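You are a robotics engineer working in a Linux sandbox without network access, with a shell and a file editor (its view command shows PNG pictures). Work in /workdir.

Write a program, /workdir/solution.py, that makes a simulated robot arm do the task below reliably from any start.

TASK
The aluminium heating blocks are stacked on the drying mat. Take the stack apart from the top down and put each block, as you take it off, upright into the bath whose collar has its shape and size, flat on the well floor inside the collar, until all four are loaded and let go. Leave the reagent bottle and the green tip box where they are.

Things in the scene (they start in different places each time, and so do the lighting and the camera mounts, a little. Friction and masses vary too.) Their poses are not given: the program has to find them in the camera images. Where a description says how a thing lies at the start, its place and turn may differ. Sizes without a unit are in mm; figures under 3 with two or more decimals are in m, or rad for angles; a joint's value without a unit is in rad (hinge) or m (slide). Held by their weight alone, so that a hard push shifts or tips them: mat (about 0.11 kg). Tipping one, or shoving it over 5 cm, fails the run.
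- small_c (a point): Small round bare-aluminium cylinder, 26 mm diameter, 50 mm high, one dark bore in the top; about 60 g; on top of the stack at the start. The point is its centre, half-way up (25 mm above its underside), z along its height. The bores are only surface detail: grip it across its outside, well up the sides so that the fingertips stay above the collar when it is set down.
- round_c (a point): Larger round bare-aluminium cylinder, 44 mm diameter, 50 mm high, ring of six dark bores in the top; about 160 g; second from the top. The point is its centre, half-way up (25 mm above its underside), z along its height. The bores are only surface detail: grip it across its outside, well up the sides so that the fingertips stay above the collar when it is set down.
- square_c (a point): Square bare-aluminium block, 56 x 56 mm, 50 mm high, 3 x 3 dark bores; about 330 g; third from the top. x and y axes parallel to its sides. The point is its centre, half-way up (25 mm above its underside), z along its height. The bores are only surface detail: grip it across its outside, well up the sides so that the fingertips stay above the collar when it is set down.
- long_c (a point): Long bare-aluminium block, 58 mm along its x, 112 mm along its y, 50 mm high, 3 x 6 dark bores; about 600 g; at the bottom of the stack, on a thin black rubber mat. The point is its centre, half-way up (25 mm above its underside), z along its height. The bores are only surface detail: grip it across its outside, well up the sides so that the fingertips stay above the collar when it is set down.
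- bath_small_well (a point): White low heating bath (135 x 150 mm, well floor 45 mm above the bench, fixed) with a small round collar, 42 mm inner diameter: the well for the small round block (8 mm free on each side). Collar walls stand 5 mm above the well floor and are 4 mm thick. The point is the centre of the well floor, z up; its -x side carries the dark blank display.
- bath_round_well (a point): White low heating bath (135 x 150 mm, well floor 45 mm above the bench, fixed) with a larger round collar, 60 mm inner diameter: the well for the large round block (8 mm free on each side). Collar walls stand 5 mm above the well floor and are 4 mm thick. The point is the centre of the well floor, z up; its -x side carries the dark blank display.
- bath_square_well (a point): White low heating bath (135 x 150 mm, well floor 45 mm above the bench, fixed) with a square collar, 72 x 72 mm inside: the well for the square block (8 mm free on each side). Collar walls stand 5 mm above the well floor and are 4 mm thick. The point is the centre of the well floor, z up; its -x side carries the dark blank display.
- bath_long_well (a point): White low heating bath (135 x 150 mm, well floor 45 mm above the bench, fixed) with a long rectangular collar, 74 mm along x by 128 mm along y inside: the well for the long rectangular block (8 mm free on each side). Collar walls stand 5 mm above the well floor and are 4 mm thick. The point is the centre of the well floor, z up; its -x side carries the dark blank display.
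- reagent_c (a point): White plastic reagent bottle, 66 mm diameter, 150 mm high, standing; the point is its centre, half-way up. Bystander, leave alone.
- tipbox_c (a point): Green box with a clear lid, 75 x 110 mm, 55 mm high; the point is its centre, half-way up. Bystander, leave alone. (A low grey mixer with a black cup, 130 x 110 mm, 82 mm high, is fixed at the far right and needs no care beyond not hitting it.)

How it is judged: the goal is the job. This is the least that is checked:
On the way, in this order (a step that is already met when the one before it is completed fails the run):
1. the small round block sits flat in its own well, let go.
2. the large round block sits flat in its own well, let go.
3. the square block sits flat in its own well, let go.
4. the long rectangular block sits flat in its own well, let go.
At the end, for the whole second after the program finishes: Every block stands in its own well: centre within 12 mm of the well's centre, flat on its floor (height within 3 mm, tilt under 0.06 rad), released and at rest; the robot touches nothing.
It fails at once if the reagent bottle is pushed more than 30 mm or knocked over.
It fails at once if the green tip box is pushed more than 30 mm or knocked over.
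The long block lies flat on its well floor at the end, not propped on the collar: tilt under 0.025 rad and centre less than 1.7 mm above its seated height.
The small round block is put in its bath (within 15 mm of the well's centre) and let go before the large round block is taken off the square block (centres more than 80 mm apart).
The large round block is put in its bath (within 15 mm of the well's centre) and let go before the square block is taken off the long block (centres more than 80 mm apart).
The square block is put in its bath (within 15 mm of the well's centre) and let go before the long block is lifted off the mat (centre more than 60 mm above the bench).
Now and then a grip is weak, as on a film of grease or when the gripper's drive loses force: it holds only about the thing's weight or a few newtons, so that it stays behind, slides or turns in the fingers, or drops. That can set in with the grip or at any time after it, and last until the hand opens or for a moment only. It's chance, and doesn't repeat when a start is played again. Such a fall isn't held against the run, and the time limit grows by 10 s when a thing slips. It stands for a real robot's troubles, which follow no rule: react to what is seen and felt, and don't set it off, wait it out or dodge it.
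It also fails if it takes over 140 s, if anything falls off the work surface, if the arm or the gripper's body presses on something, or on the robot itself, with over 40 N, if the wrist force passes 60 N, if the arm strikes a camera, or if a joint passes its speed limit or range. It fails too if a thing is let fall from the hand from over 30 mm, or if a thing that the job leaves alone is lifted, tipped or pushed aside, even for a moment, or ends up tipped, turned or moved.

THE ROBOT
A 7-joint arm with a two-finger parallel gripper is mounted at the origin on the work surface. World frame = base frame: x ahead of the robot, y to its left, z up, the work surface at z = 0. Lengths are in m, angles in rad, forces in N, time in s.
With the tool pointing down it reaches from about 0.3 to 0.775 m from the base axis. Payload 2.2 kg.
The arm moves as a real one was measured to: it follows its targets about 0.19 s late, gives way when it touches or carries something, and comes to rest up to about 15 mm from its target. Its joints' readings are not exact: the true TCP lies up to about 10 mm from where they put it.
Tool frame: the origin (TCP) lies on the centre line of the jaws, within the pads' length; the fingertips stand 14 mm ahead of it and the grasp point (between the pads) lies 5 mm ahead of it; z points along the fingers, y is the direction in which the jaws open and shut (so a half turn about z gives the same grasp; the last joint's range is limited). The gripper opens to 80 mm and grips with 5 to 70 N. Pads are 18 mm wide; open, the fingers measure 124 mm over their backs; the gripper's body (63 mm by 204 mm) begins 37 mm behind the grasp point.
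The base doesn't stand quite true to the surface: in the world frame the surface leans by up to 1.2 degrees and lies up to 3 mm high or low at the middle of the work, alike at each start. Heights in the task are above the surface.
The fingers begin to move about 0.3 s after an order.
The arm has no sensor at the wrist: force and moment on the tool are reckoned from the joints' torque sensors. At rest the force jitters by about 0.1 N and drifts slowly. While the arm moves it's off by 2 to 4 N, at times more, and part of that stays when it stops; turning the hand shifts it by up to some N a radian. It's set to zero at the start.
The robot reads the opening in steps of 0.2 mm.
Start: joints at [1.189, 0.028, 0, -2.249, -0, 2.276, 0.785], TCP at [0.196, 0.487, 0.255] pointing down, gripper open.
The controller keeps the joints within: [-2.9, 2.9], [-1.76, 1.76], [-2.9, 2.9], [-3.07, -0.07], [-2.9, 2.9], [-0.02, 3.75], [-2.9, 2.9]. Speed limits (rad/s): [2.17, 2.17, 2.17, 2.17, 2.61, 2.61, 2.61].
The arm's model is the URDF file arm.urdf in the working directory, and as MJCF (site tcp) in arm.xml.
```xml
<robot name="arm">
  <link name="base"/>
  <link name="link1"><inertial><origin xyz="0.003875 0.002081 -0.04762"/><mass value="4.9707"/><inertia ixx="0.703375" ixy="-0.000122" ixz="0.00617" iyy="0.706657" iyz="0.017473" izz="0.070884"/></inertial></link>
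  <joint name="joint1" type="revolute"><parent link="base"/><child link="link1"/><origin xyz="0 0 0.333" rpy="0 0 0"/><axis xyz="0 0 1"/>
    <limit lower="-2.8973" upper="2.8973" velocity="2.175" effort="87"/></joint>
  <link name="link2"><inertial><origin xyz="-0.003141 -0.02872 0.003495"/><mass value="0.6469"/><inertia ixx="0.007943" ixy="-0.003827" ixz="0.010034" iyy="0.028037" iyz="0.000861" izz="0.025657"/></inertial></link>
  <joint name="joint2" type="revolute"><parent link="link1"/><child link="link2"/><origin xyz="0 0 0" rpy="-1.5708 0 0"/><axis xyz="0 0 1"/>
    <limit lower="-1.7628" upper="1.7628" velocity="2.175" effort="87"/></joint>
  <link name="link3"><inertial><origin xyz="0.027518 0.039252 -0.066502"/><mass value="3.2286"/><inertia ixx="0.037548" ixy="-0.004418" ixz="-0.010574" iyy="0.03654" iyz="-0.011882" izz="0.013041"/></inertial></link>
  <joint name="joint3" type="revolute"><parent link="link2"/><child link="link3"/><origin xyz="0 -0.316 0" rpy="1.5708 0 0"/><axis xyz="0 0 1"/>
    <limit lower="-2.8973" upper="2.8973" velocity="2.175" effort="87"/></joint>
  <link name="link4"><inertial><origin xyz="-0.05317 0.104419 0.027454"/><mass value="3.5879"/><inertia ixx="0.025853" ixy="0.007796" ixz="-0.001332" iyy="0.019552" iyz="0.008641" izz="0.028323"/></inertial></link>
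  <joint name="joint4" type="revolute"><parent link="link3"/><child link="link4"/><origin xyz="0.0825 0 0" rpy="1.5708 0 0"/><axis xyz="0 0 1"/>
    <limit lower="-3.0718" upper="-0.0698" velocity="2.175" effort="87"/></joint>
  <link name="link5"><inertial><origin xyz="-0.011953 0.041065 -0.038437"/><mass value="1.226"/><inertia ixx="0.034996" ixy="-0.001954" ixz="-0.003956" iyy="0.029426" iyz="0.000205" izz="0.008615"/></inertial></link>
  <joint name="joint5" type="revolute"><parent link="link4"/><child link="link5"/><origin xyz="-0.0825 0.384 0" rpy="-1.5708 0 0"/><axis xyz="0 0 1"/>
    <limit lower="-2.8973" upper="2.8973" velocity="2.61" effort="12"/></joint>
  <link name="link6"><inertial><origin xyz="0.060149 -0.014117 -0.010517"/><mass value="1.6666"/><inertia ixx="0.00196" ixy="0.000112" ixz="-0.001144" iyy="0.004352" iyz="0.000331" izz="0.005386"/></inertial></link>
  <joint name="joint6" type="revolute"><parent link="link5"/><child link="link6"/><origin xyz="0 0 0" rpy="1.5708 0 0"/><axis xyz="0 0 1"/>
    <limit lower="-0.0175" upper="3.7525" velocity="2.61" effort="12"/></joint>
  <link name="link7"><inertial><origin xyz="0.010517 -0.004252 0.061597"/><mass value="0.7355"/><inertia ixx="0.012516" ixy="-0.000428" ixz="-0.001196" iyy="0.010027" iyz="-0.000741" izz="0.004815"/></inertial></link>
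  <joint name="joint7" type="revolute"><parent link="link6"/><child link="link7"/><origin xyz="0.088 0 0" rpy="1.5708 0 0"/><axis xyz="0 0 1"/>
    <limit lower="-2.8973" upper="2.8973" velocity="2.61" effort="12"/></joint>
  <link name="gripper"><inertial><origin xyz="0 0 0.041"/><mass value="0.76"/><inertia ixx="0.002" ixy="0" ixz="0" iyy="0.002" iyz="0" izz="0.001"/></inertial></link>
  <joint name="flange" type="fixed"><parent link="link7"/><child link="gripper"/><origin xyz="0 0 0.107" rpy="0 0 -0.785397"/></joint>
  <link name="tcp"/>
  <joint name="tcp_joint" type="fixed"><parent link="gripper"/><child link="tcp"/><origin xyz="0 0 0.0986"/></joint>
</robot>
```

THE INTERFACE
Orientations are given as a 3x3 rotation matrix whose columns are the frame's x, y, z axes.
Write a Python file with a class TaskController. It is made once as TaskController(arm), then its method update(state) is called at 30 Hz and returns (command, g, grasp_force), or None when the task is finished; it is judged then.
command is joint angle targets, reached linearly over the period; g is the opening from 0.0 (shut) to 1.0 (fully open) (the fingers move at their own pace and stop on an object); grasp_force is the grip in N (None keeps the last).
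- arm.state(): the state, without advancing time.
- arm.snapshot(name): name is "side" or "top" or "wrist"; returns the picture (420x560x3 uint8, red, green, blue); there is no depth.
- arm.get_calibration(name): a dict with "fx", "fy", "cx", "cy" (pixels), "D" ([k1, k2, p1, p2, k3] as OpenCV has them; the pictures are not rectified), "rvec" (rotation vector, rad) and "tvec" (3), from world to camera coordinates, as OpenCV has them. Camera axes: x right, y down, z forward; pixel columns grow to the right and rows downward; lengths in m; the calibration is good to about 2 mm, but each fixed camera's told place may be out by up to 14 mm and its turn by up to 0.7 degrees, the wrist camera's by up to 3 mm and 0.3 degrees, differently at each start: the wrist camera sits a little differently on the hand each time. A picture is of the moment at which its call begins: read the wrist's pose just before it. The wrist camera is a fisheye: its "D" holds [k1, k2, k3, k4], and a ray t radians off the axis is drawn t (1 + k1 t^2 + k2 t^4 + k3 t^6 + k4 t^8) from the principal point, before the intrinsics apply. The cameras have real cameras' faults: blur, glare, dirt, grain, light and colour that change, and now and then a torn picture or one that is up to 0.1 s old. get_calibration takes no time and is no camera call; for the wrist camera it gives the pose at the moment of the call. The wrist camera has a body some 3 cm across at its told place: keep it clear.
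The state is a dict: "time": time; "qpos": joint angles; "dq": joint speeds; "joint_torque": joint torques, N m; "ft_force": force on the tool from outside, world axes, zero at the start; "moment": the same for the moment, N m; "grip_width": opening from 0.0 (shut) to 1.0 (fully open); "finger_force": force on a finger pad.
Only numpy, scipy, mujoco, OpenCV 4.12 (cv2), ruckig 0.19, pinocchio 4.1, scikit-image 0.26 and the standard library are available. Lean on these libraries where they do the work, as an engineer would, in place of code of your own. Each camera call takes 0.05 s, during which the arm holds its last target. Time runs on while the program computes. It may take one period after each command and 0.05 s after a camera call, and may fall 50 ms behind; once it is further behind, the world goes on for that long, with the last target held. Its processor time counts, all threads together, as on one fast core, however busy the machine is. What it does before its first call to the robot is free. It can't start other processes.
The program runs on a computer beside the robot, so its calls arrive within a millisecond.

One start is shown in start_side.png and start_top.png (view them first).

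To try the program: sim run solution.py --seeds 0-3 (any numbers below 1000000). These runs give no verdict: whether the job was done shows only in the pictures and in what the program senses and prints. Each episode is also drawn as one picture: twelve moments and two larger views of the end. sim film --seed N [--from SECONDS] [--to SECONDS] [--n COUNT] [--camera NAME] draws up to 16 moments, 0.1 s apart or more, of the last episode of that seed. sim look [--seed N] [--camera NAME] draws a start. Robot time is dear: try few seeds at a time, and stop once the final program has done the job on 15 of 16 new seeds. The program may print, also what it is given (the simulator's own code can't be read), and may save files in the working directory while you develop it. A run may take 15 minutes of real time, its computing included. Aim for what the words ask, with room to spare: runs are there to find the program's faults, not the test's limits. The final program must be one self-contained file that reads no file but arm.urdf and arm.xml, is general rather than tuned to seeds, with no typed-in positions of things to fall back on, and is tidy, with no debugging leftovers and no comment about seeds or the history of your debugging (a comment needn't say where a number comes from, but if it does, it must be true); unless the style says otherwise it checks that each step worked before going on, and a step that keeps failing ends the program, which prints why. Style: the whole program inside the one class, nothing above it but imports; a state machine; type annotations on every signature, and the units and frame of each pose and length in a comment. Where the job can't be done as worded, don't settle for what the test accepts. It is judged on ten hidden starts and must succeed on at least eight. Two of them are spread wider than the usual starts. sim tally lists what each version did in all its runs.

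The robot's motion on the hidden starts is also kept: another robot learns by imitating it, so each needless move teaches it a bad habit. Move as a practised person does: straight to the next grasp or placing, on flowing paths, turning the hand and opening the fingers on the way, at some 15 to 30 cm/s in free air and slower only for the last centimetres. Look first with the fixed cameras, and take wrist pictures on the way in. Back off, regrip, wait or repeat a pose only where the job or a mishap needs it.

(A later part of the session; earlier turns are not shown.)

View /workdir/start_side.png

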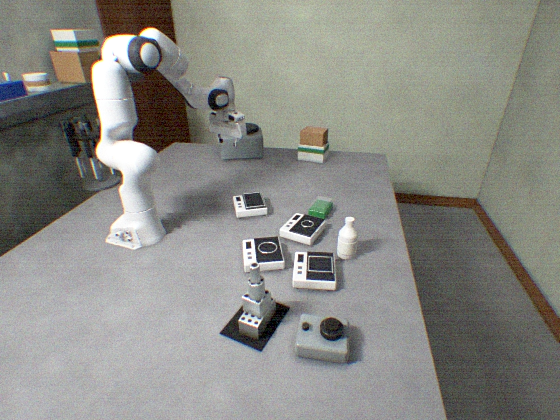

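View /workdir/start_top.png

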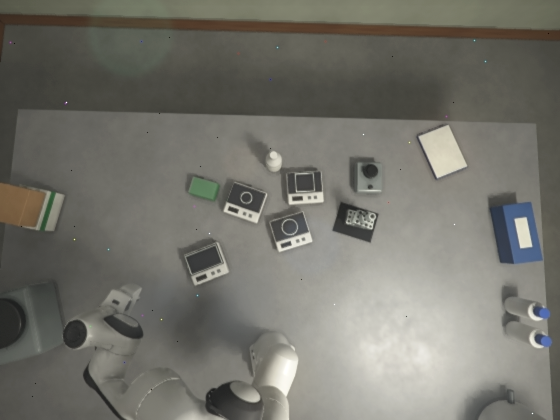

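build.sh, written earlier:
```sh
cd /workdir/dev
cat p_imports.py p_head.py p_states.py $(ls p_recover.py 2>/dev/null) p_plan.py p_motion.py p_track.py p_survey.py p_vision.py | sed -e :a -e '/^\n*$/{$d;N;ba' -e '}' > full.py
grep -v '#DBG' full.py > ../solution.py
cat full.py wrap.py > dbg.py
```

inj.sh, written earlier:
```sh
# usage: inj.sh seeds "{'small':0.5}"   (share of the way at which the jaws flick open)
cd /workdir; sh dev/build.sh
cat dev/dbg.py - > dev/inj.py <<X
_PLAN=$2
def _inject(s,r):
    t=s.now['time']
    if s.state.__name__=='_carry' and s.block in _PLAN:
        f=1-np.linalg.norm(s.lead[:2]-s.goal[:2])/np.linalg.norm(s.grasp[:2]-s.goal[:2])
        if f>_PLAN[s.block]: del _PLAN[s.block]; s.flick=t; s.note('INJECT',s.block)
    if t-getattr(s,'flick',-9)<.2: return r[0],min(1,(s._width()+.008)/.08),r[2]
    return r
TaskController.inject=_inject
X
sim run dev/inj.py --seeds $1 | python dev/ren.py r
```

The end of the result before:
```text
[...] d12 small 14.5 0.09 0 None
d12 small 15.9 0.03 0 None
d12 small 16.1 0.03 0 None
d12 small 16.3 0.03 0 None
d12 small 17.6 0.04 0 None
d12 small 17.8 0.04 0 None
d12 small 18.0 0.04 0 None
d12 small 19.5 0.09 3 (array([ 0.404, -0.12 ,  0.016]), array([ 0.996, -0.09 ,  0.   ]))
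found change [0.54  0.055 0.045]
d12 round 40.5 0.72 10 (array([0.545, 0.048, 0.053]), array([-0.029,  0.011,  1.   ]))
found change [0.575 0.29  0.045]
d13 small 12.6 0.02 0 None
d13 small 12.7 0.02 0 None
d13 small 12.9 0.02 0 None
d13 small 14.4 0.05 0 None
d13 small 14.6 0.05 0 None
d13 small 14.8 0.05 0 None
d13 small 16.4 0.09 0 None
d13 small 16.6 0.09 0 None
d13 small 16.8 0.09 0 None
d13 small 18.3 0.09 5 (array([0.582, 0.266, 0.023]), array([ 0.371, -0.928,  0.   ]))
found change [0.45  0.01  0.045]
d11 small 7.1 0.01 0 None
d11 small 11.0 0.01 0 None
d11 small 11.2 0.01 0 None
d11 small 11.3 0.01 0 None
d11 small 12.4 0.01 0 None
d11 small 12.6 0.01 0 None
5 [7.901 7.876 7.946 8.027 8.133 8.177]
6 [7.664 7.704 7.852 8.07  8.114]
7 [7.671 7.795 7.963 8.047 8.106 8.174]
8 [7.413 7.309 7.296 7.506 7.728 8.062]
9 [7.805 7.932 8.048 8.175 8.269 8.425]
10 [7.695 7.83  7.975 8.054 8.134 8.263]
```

```bash
cd /workdir; PYTHONPATH=dev python - <<'E'
from ed import *
sub('p_track','''            if fit:
                (_, pose), = self._search(view, self.block, self._settled(fit.pose, view.eye),
                                          self.HALF[self.block][1] - 0.008, [0.0], 0.001)
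                fit = self._fit(view, self.block, pose, (0.005, 0.005, 0.005, 0.1, 0.1, 0.1))
''','''            for spread in (0.02, 0.02, 0.005):  # m; searching again undoes a match that is out by a row of bores
                if fit:
                    (_, pose), = self._search(view, self.block, self._settled(fit.pose, view.eye),
                                              self.HALF[self.block][0] - 0.006, [0.0], 0.001)
                    fit = self._fit(view, self.block, pose, np.repeat([spread, 20 * spread], 3))
''')
sub('p_states','[25, 50, 70, 90]','[20, 38, 60, 90]')
E
sh dev/build.sh; OMP_NUM_THREADS=1 python /tmp/e.py | grep 'long\|array'; sh dev/inj.sh 12-15 "{'small':.4,'round':.4,'square':.4,'long':.45}" | grep -v 'seated.* [0-9][0-9][0-9.]*\.[0-9]*$'
```

```text
d12 long 75.8 1.57 2 (array([0.526, 0.226, 0.076]), array([-0.175, -0.568,  0.804]))
d12 long 78.0 1.49 0 None
d12 long 80.4 1.52 3 (array([0.532, 0.229, 0.075]), array([-0.172, -0.564,  0.808]))
d12 long 82.7 1.55 0 None
d12 long 85.0 1.58 0 None
d12 small 19.5 0.14 3 (array([ 0.404, -0.12 ,  0.016]), array([ 0.997, -0.076,  0.   ]))
d12 round 40.5 0.86 10 (array([0.545, 0.048, 0.053]), array([-0.032,  0.013,  0.999]))
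d13 small 18.3 0.15 6 (array([0.582, 0.266, 0.023]), array([ 0.36 , -0.933,  0.   ]))
seed 12: ran (106.25 s, 19.63 s of it while the program computed)
  peaks (forces smoothed over 0.04 s; joint_speed as a share of its limit): {'wrist_N': 4.66, 'joint_speed': 0.72}
  printed:
    At 6.1 s the small block needs another try: it slipped out of the fingers.
    At 33.5 s the round block needs another try: it slipped out of the fingers.
    Stopped: the bored face of the round block is nowhere to be seen.
    5.4 INJECT small
    10.2 found change [ 0.355 -0.065  0.045]
    19.0 found small [377.815 -94.044  15.67 ] [1.    0.025 0.   ]
    28.0 seated small [ 1.339 -1.2   -0.297] [0.007 0.007] 1.86
    32.7 INJECT round
    38.3 found change [0.225 0.585 0.045]
    51.5 found change [0.225 0.585 0.045]
    64.9 found change [0.225 0.585 0.045]
    78.1 found change [0.225 0.585 0.045]
    91.5 found change [0.225 0.585 0.045]
seed 13: ran (17.75 s, 0.87 s of it while the program computed)
  peaks (forces smoothed over 0.04 s; joint_speed as a share of its limit): {'wrist_N': 3.34, 'joint_speed': 0.48}
  printed:
    At 5.2 s the small block needs another try: it slipped out of the fingers.
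    Stopped: no grip takes the small block from where it lies to its well.
    4.5 INJECT small
    9.8 found change [0.515 0.265 0.045]
    16.1 found small [502.344 269.705 -15.363] [-1.    -0.015  0.   ]
seed 14: ran (78.76 s, 1.46 s of it while the program computed)
  peaks (forces smoothed over 0.04 s; joint_speed as a share of its limit): {'wrist_N': 2.78, 'joint_speed': 0.52}
  printed:
    At 7.6 s the small block needs another try: it slipped out of the fingers.
    Stopped: the bored face of the small block is nowhere to be seen.
    6.8 INJECT small
    12.4 found change [ 0.5   -0.18   0.045]
    25.2 found change [ 0.53  -0.195  0.045]
    38.5 found change [ 0.5   -0.18   0.045]
    51.5 found change [ 0.5   -0.18   0.045]
    64.5 found change [ 0.5   -0.18   0.045]
seed 15: ran (97.17 s, 0.57 s of it while the program computed)
  peaks (forces smoothed over 0.04 s; joint_speed as a share of its limit): {'wrist_N': 2.2, 'joint_speed': 0.51}
  printed:
    At 6.3 s the small block needs another try: the grip went slack.
    Stopped: the bored face of the small block is nowhere to be seen.
    12.1 found change [0.23  0.585 0.045]
    28.9 found change [0.23  0.585 0.045]
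    45.5 found change [0.23  0.585 0.045]
    62.2 found change [0.23  0.585 0.045]
    79.0 found change [0.23  0.585 0.045]
seed 12 drawn, picture: /workdir/pics/film_46_12.png
seed 13 drawn, picture: /workdir/pics/film_46_13.png
seed 14 drawn, picture: /workdir/pics/film_46_14.png
seed 15 drawn, picture: /workdir/pics/film_46_15.png
4 run
```

```bash
cd /workdir; for s in 12 13 14 15; do cp data/r$s.pkl data/rb$s.pkl; done; python dev/off.py n r15 4.5 12 | grep -v 'bath\|mat'; python dev/off.py n r13 15 17 | grep -v 'bath\|mat'; python /tmp/c.py 15:7.8,9.5,12 12:35,38,19 14:9,12.3,14.5,16.3,18,19.8,21.5 13:12,16
```

View /workdir/pics/w.png

```text
4.56 sight small [ 523.5 -225.9  205.1] 0.576 [-0.     0.002  1.   ] share 1.0 1.0 v 0.073
4.74 sight small [ 523.7 -225.5  205.5] 0.576 [-0.001  0.002  1.   ] share 1.0 1.0 v 0.074
4.92 STATE _close small off [-1.5 -1.2 10.6] goal [ 0.523 -0.227  0.184  1.189 -0.    -0.   ]
5.59 STATE _carry small off [-121.6 -217.6  108.6] goal [ 0.645 -0.008  0.072  0.927 -0.     0.   ]
5.62 load [  1.4  -3.6 -24.9] [ 0.004 -0.006] 0.612 share 1.0 0.969
5.78 STATE _set_back small off [-122.3 -214.8  111.3] goal [ 0.645 -0.011  0.07   0.927 -0.     0.   ]
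6.31 STATE _let_go small off [-121.6 -215.3  114.3] goal [ 0.645 -0.011  0.07   0.927 -0.     0.   ]
6.71 STATE _seek small off [  0.4   0.3 -79.8] goal [ 0.523 -0.227  0.264  1.189  0.     0.   ]
8.26 STATE _seek small off [22.3 56.2 57.9] goal [ 0.501 -0.282  0.204  1.189  0.     0.   ]
9.66 STATE _stand_back small off [408.1  65.3 -46.3] goal [ 0.093 -0.348  0.25   1.189  0.     0.   ]
15.97 cand 0.725 0.937 1.0 1.0 0.145 [502.8 269.7 -16.1] [-0.992 -0.01   0.129]
15.97 cand 0.735 0.938 1.0 1.0 0.142 [502.3 269.7 -15.4] [-0.992 -0.015  0.126]
15.97 cand 0.75 0.925 1.0 1.0 0.203 [493.6 269.7  -1.5] [-0.994  0.011  0.106]
15.97 cand 0.728 0.936 1.0 1.0 0.153 [499.8 269.7 -11.3] [-0.992 -0.002  0.123]
15.97 cand 0.731 0.934 1.0 1.0 0.159 [500.  269.7 -11.6] [-0.992 -0.008  0.124]
15.97 cand 0.731 0.935 1.0 1.0 0.157 [500.1 269.7 -11.7] [-0.992 -0.01   0.122]
15.97 cand 0.738 0.921 1.0 1.0 0.223 [493.1 269.7  -0.7] [-0.994  0.022  0.105]
15.97 cand 0.737 0.934 1.0 1.0 0.163 [500.1 269.7 -11.8] [-0.992 -0.007  0.124]
16.10 found small [502.3 269.7 -15.4] [-1.    -0.015  0.   ]
16.10 seated small [-159.9  112.4 -118.4] [-0.997 -0.075] 157.2
16.10 STATE None small off [-1.028  0.257 -1.458] goal [0.327 0.194 0.15  1.189 0.    0.   ]
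```

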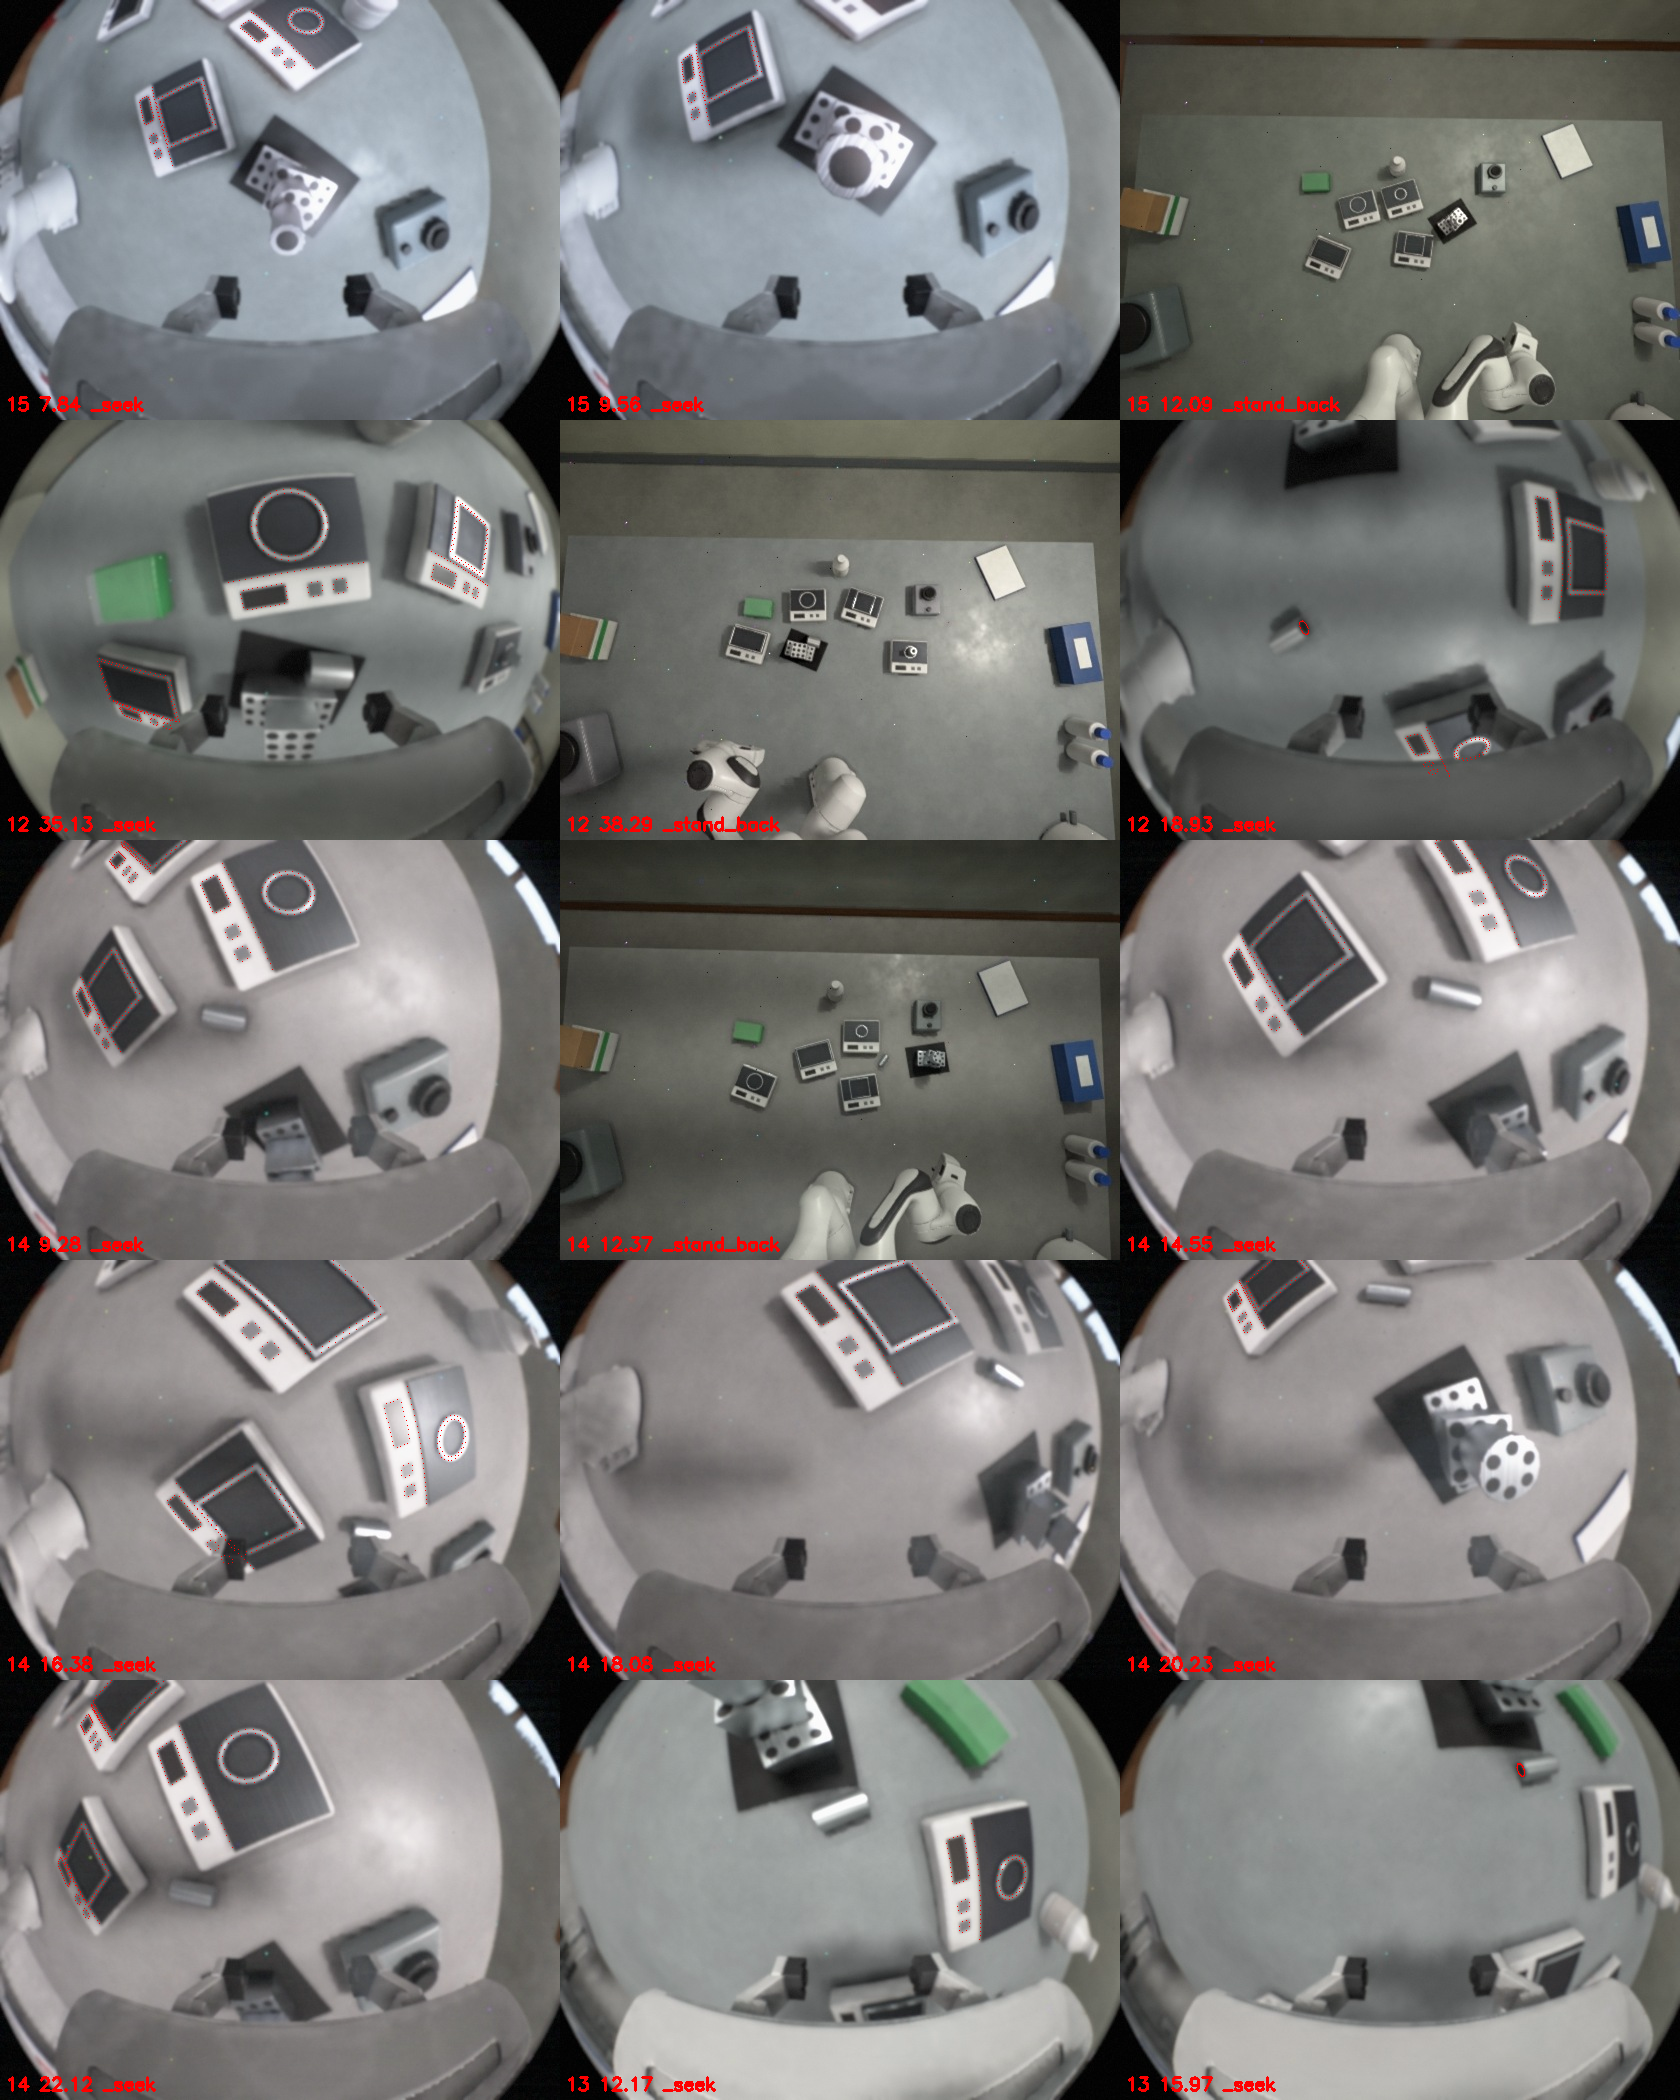

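```bash
cd /workdir; PYTHONPATH=dev python - <<'E'
from ed import *
sub('p_track','''        if self.block == "small":
            matches = self._true''','''        if self.block == "small" and len(guesses) > 1:
            matches = self._true''','if abs(gap) < 0.023 else','if gap > -0.023 else',
'''                                  for name, pose in self.poses.items() if name in self.models.keys() - {"small"}]))''',
'''                                  for name, pose in self.poses.items() if name in self.models.keys() & self.layout]))''','dark = 0.55','dark = 0.6',
'''    def _settled(''','''    def _lying_pose(self, view: SimpleNamespace, spot: np.ndarray) -> np.ndarray:
        """World pose of the block if it lies on its side near a world point (m), judged by its outline alone.

        Which end is the bored one remains a guess.
        """
        half = self.HALF[self.block][0]
        if self.block in self.CYLINDERS:  # the metal's highlights run along the axis
            model = np.vstack([self._rectangle((0, 0, 0), (self.HEIGHT / 2, half), 0, 0.003),
                               *(self._line((-0.02, y, 0), (0.02, y, 0), 0, 0.008) for y in (-half / 2, 0, half / 2))])
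        else:
            model = self._rectangle((0, 0, half), (self.HEIGHT / 2, half), 0, 0.004)
        shifts = self._grid((0, 0, 0), (10, 10), 0.002).reshape(-1, 3)
        bearings = np.linspace(0, np.pi, 36, endpoint=False)
        scores = np.array([self._match(view, model, self._pose(spot, bearing), shifts) for bearing in bearings])
        bearing, shift = np.unravel_index(scores.argmax(), scores.shape)
        return self._on_its_side(spot + shifts[shift], bearings[bearing])

    def _on_its_side(self, centre: ArrayLike, bearing: float) -> np.ndarray:
        """World pose of a block lying with its centre at a world point (m), its bores facing a bearing (rad)."""
        pose = self._pose(centre)
        pose[:3, :3] = Rotation.from_euler("zyz", (np.pi / 2, np.pi / 2, bearing)).as_matrix()
        return pose @ self._pose((0, 0, self.HEIGHT / 2))

    def _settled(''')
sub('p_plan','''        centre = self._pose((*places[best], self._bench_height(places[best]) + self.HALF[self.block][1]))
        centre[:3, :3] = Rotation.from_euler("zyz", (np.pi / 2, np.pi / 2, bearings[best] + np.pi / 2)).as_matrix()
        return centre @ self._pose((0, 0, self.HEIGHT / 2))''','''        centre = (*places[best], self._bench_height(places[best]) + self.HALF[self.block][1])
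        return self._on_its_side(centre, bearings[best] + np.pi / 2)''')
meth('p_survey','_find_change','''
    def _find_change(self, view: SimpleNamespace) -> np.ndarray:
        """World centre (m) of whatever of the block's size has turned up on the bench or a bath since the start."""
        cell = 0.005  # m
        grid = self._grid((*self.BENCH_CENTRE, self.WELL_FLOOR), np.ceil(np.divide(self.BENCH_HALF, cell)), cell)
        pixels = self._project(view, grid)
        ratio = np.log((self._sample(view.grey, pixels) + 20) / (self._sample(self.first_view.grey, pixels) + 20))
        ratio = np.uint8(np.clip(128 + 150 * (ratio - np.median(ratio)), 0, 255))
        change = np.float32(cv2.absdiff(ratio, cv2.medianBlur(ratio, 31))).clip(4, 50) - 4  # shadows are broader
        moved = np.zeros(view.grey.shape, np.uint8)
        for level, block in enumerate(reversed(self.BLOCKS), 1):
            places = [] if block in self.todo[1:] else [self.layout["mat"] @ self._pose((0, 0, level * self.HEIGHT))]
            if block not in self.todo:
                places.append(self.layout["bath_" + block] @ self._pose((0, 0, self.HEIGHT)))
            outline = np.vstack([self._outline(block, 0.012, z, 0)[:, :3] for z in (0, -self.HEIGHT)])
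            for place in places:
                cv2.fillConvexPoly(moved, cv2.convexHull(np.int32(self._project(view, self._apply(place, outline)))), 1)
        change *= (self._sample(moved, pixels) == 0) & self._off_arm(view, grid) & self._off_arm(self.first_view, grid)
        distance = np.linalg.norm(grid[..., :2] - self.lost_at[:2], axis=-1)
        likely = cv2.GaussianBlur(change, (0, 0), np.mean(self.HALF[self.block]) / cell) / (1 + (distance / 0.2) ** 2)
        ray = grid.reshape(-1, 3)[likely.argmax()] - view.eye
        on_bench, on_bath = (view.eye + ray * (level + self.HALF[self.block][0] - view.eye[2]) / ray[2]
                             for level in (0.0, self.WELL_FLOOR))
        bath = min(("bath_" + block for block in self.BLOCKS),
                   key=lambda name: np.linalg.norm(self.layout[name][:3, 3] - on_bath))
        x, y, _ = self._apply(np.linalg.inv(self.layout[bath]), on_bath)
        spot = on_bath if -0.082 < x < 0.047 and abs(y) < 0.072 else on_bench
        return spot + (self.poses[bath] - self.layout[bath])[:3, 3]
''')
meth('p_survey','_top_view','''
    def _top_view(self) -> SimpleNamespace:
        """The median of three pictures from above, which is rid of grain and tears, and where the arm is in it."""
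        pictures = [self.arm.snapshot("top") for _ in range(3)]
        view = self._view(np.sort(pictures, axis=0)[1], self.arm.get_calibration("top"), None)
        self._sense(self.arm.state())
        joints = np.vstack([self.data.xpos, self.hand[:3, 3]]) - view.eye
        view.arm = np.linspace(joints[:-1], joints[1:], 5).reshape(-1, 3)  # m from the camera, world axes
        return view
''')
meth('p_survey','_off_arm','''
    @staticmethod
    def _off_arm(view: SimpleNamespace, points: np.ndarray) -> np.ndarray:
        """Which world points (m) the top camera sees well clear of the arm."""
        rays = (points - view.eye) / np.linalg.norm(points - view.eye, axis=-1, keepdims=True)
        return ((view.arm ** 2).sum(1) - (rays @ view.arm.T) ** 2).min(-1) > 0.11 ** 2
''')
meth('p_states','_set_back','''
    def _set_back(self) -> None:
        """Return a block whose grip went slack before it had left its place, and grip it anew."""
        if self._waited() > 0.3 and np.linalg.norm(self.hand[:3, 3] - self.grasp[:3]) < 0.004 or self._waited() > 1:
            self.jaws = self._wide()
        if self.opening > self._width() + 0.004 or self._waited() > 3:
            if self._another_try("the grip went slack"):
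                self.held, self.jaws = None, 0.0
                self._enter(self._close)

    def _another_try(self, reason: str) -> bool:
        """Count a failure; False, with the program stopped, if the block has had too many."""
        self.failures[self.block] += 1
        if self.failures[self.block] >= self.ATTEMPTS:
            self._stop(f"{self.ATTEMPTS} tries at the {self.block} block failed, the last because {reason}")
            return False
        print(f"At {self.now['time']:.1f} s the {self.block} block needs another try: {reason}.")
        return True
''')
sub('p_states','''        self.failures[self.block] += 1
        if self.failures[self.block] >= self.ATTEMPTS:
            self._stop(f"the {self.block} block failed {self.ATTEMPTS} times, lastly because {reason}")
            return
        print(f"At {self.now['time']:.1f} s the {self.block} block needs another try: {reason}.")
        former = self.poses.get(self.block, self._pose(self.lost_at))
''','''        if not self._another_try(reason):
            return
        former = self.poses[self.block]
''','''            self.route = [(self.grasp, self.RISE)]
''','''            self.goal, self.load = self.grasp, 0.0
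            self.route = [(self.goal, self.RISE)]
''','''        self.held, self.load, self.yielding, self.jaws = None, 0.0, False, self._wide()
''','''        self.held = self.stopover = self.outlined = None
        self.load, self.yielding, self.jaws = 0.0, False, self._wide()
''','''guesses=guesses, reach=reach)''','''guesses=guesses, reach=reach, spot=None)''',
'''        if cost > 0.07 and self.poses[self.block][2, 2] < 0.8 and not in_the_open:  # no room to stand it up from there
''','''        cramped = cost > 0.07 and self.poses[self.block][2, 2] < 0.8  # toppled, with no room to stand it up
        if (cramped or self.outlined is not None) and not in_the_open:
''',
'''        located = self.doubt.get(self.block, 1) < 0.0035 or (self.poses[self.block][2, 2] < 0.9 and self._waited() > 0.6)
''','''        hidden = self.poses[self.block][2, 2] < 0.9 and (self.outlined is None or self.stopover is not None)
        located = self.doubt.get(self.block, 1) < 0.0035 or (hidden and self._waited() > 0.6)
''','''                self.unchecked = self.todo.pop(0)
''','''                self.unchecked, self.outlined = self.todo.pop(0), None
''','''            self.poses[self.block] = pose
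            if self._seated(self.block):''','''            self.poses[self.block], self.outlined = pose, None
            if self._seated(self.block):''',
'''            self.poses.pop(self.block, None)
            self.lookouts.pop(0)
            self._next_lookout()''','''            lookout = self.lookouts.pop(0)
            if lookout.spot is not None:  # no bores from above, so look at both ends and both sides
                self.outlined = self._lying_pose(view, lookout.spot)
                self.note("found", "outline", self.outlined[:3, 3], self.outlined[:3, 2], draw=(self.block, self.outlined))  #DBG
                along, across = 0.16 * self.outlined[:2, 2], 0.16 * self.outlined[:2, 0]  # m, world
                self.lookouts = [self._lookout(lookout.spot[:2] + side, 0.15, 0.076, lookout.guesses, lookout.reach)
                                 for side in (along, -along, across, -across)]
            if self.lookouts or self.outlined is None or self.block == "long":
                self._next_lookout()
            else:
                self.poses[self.block] = self.outlined
                self._start_approach()''')
meth('p_states','_stand_back','''
    def _stand_back(self) -> None:
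        """Find the lost block with the top camera, then go and look at it from above."""
        if self._waited() < 0.6 or not self._another_try("its bores are not to be seen"):
            return
        spot = self._find_change(self._top_view())
        self.note("found", "change", spot)  #DBG
        leans = np.radians([90] if self.block == "small" else [20, 38, 60, 90])
        attitudes = [(0.0, 0.0), *((lean, bearing) for lean in leans
                                   for bearing in np.linspace(0, 2 * np.pi, round(18 * np.sin(lean)), endpoint=False))]
        guesses = []
        for attitude, z in product(attitudes, (0.02, 0.045, 0.068)):  # m, world z of its centre
            centre = self._pose((*spot[:2], z))
            centre[:3, :3] = Rotation.from_euler("yz", attitude).as_matrix()
            guesses.append(centre @ self._pose((0, 0, self.HEIGHT / 2)))
        self.lookouts = [self._lookout(spot[:2], 0.15, 0.076, guesses, 0.025 + 0.6 * self.HALF[self.block][1])]
        self.lookouts[0].spot = spot
        self._next_lookout()
''')
sub('p_head','        self.lost_at','        self.outlined: np.ndarray | None = None  # world pose of a lying block whose bored end is yet unknown\n        self.lost_at')
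sub('t_survey',"v=c._view(np.sort(d['top']['im'],0)[1],d['top']['cal'],None)","it=iter(d['top']['im']);c.arm.snapshot=lambda n:next(it);c.arm.get_calibration=lambda n:d['top']['cal'];v=c._top_view()")
E
sh dev/build.sh; sh dev/inj.sh 12-15 "{'small':.4,'round':.4,'square':.4,'long':.45}" | grep -v 'seated.* [0-9][0-9][0-9.]*\.[0-9]*$\|INJECT'
```

```text
seed 12: ran (103.96 s, 13.88 s of it while the program computed)
  peaks (forces smoothed over 0.04 s; joint_speed as a share of its limit): {'wrist_N': 18.9, 'joint_speed': 0.72}
  printed:
    At 6.1 s the small block needs another try: it slipped out of the fingers.
    At 10.2 s the small block needs another try: its bores are not to be seen.
    At 31.3 s the round block needs another try: it slipped out of the fingers.
    At 36.1 s the round block needs another try: its bores are not to be seen.
    At 52.1 s the round block needs another try: the fingers met something on the way down.
    At 60.4 s the round block needs another try: its bores are not to be seen.
    At 77.1 s the round block needs another try: the fingers met something on the way down.
    At 85.9 s the round block needs another try: its bores are not to be seen.
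    Stopped: 7 tries at the round block failed, the last because the fingers met something on the way down.
    10.3 found change [ 0.452 -0.073  0.018]
    12.8 found outline [ 0.471 -0.059  0.018] [0.996 0.087 0.   ]
    16.6 found small [418.26  -75.865  18.122] [-1.    -0.031  0.   ]
    26.7 seated small [1.356 2.84  4.514] [-0.007  0.011] 2.809
    36.3 found change [0.588 0.181 0.03 ]
    39.2 found outline [0.598 0.192 0.03 ] [0.342 0.94  0.   ]
    60.5 found change [0.587 0.184 0.03 ]
    63.9 found outline [0.596 0.192 0.03 ] [0.259 0.966 0.   ]
    86.1 found change [0.587 0.184 0.029]
    89.4 found outline [0.596 0.192 0.029] [0.259 0.966 0.   ]
seed 13: ran (17.67 s, 1.32 s of it while the program computed)
  peaks (forces smoothed over 0.04 s; joint_speed as a share of its limit): {'wrist_N': 3.33, 'joint_speed': 0.5}
  printed:
    At 5.2 s the small block needs another try: it slipped out of the fingers.
    At 9.8 s the small block needs another try: its bores are not to be seen.
    Stopped: no grip takes the small block from where it lies to its well.
    9.9 found change [0.512 0.306 0.022]
    12.4 found outline [0.531 0.288 0.022] [0.996 0.087 0.   ]
    16.1 found small [478.457 270.945  23.424] [-0.999 -0.035  0.   ]
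seed 14: ran (76.84 s, 6.17 s of it while the program computed)
  peaks (forces smoothed over 0.04 s; joint_speed as a share of its limit): {'wrist_N': 30.91, 'joint_speed': 0.54}
  printed:
    At 7.6 s the small block needs another try: it slipped out of the fingers.
    At 12.4 s the small block needs another try: its bores are not to be seen.
    At 46.4 s the round block needs another try: it slipped out of the fingers.
    At 50.6 s the round block needs another try: its bores are not to be seen.
    At 61.9 s the round block needs another try: the fingers met something on the way down.
    At 65.3 s the round block needs another try: the fingers met something on the way down.
    At 68.6 s the round block needs another try: the fingers met something on the way down.
    At 72.1 s the round block needs another try: the fingers met something on the way down.
    Stopped: 7 tries at the round block failed, the last because the fingers met something on the way down.
    12.5 found change [ 0.513 -0.212  0.01 ]
    15.1 found outline [ 0.507 -0.208  0.01 ] [-0.819  0.574  0.   ]
    40.5 seated small [-0.221  1.263 -2.425] [0.003 0.001] 1.225
    50.7 found change [ 0.487 -0.094  0.021]
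    53.3 found outline [ 0.483 -0.075  0.021] [-0.174  0.985  0.   ]
    58.2 found round [ 487.408 -129.211   24.229] [ 0.213 -0.977  0.025]
    63.5 found round [ 491.915 -115.526   17.111] [ 0.2  -0.98  0.01]
    66.9 found round [ 492.151 -116.533   18.12 ] [ 0.211 -0.977  0.009]
    70.2 found round [ 491.972 -116.112   17.556] [ 0.209 -0.978  0.019]
    73.7 found round [ 492.031 -116.193   17.745] [ 0.203 -0.979  0.01 ]
seed 15: ran (50.45 s, 2.53 s of it while the program computed)
  peaks (forces smoothed over 0.04 s; joint_speed as a share of its limit): {'wrist_N': 8.92, 'joint_speed': 0.72}
  printed:
    At 6.9 s the small block needs another try: it slipped out of the fingers.
    At 11.6 s the small block needs another try: its bores are not to be seen.
    At 22.8 s the small block needs another try: the fingers did not get a firm hold.
    At 30.0 s the small block needs another try: its bores are not to be seen.
    Stopped: no grip takes the small block from where it lies to its well.
    11.7 found change [ 0.584 -0.142  0.014]
    14.2 found outline [ 0.61  -0.139  0.014] [0.966 0.259 0.   ]
    18.1 found small [ 533.52  -156.111   60.69 ] [-0.958 -0.288  0.   ]
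    30.1 found change [ 0.582 -0.138  0.015]
    32.7 found outline [ 0.614 -0.139  0.015] [0.966 0.259 0.   ]
seed 12 drawn, picture: /workdir/pics/film_50_12.png
seed 13 drawn, picture: /workdir/pics/film_50_13.png
seed 14 drawn, picture: /workdir/pics/film_50_14.png
seed 15 drawn, picture: /workdir/pics/film_50_15.png
4 run
```

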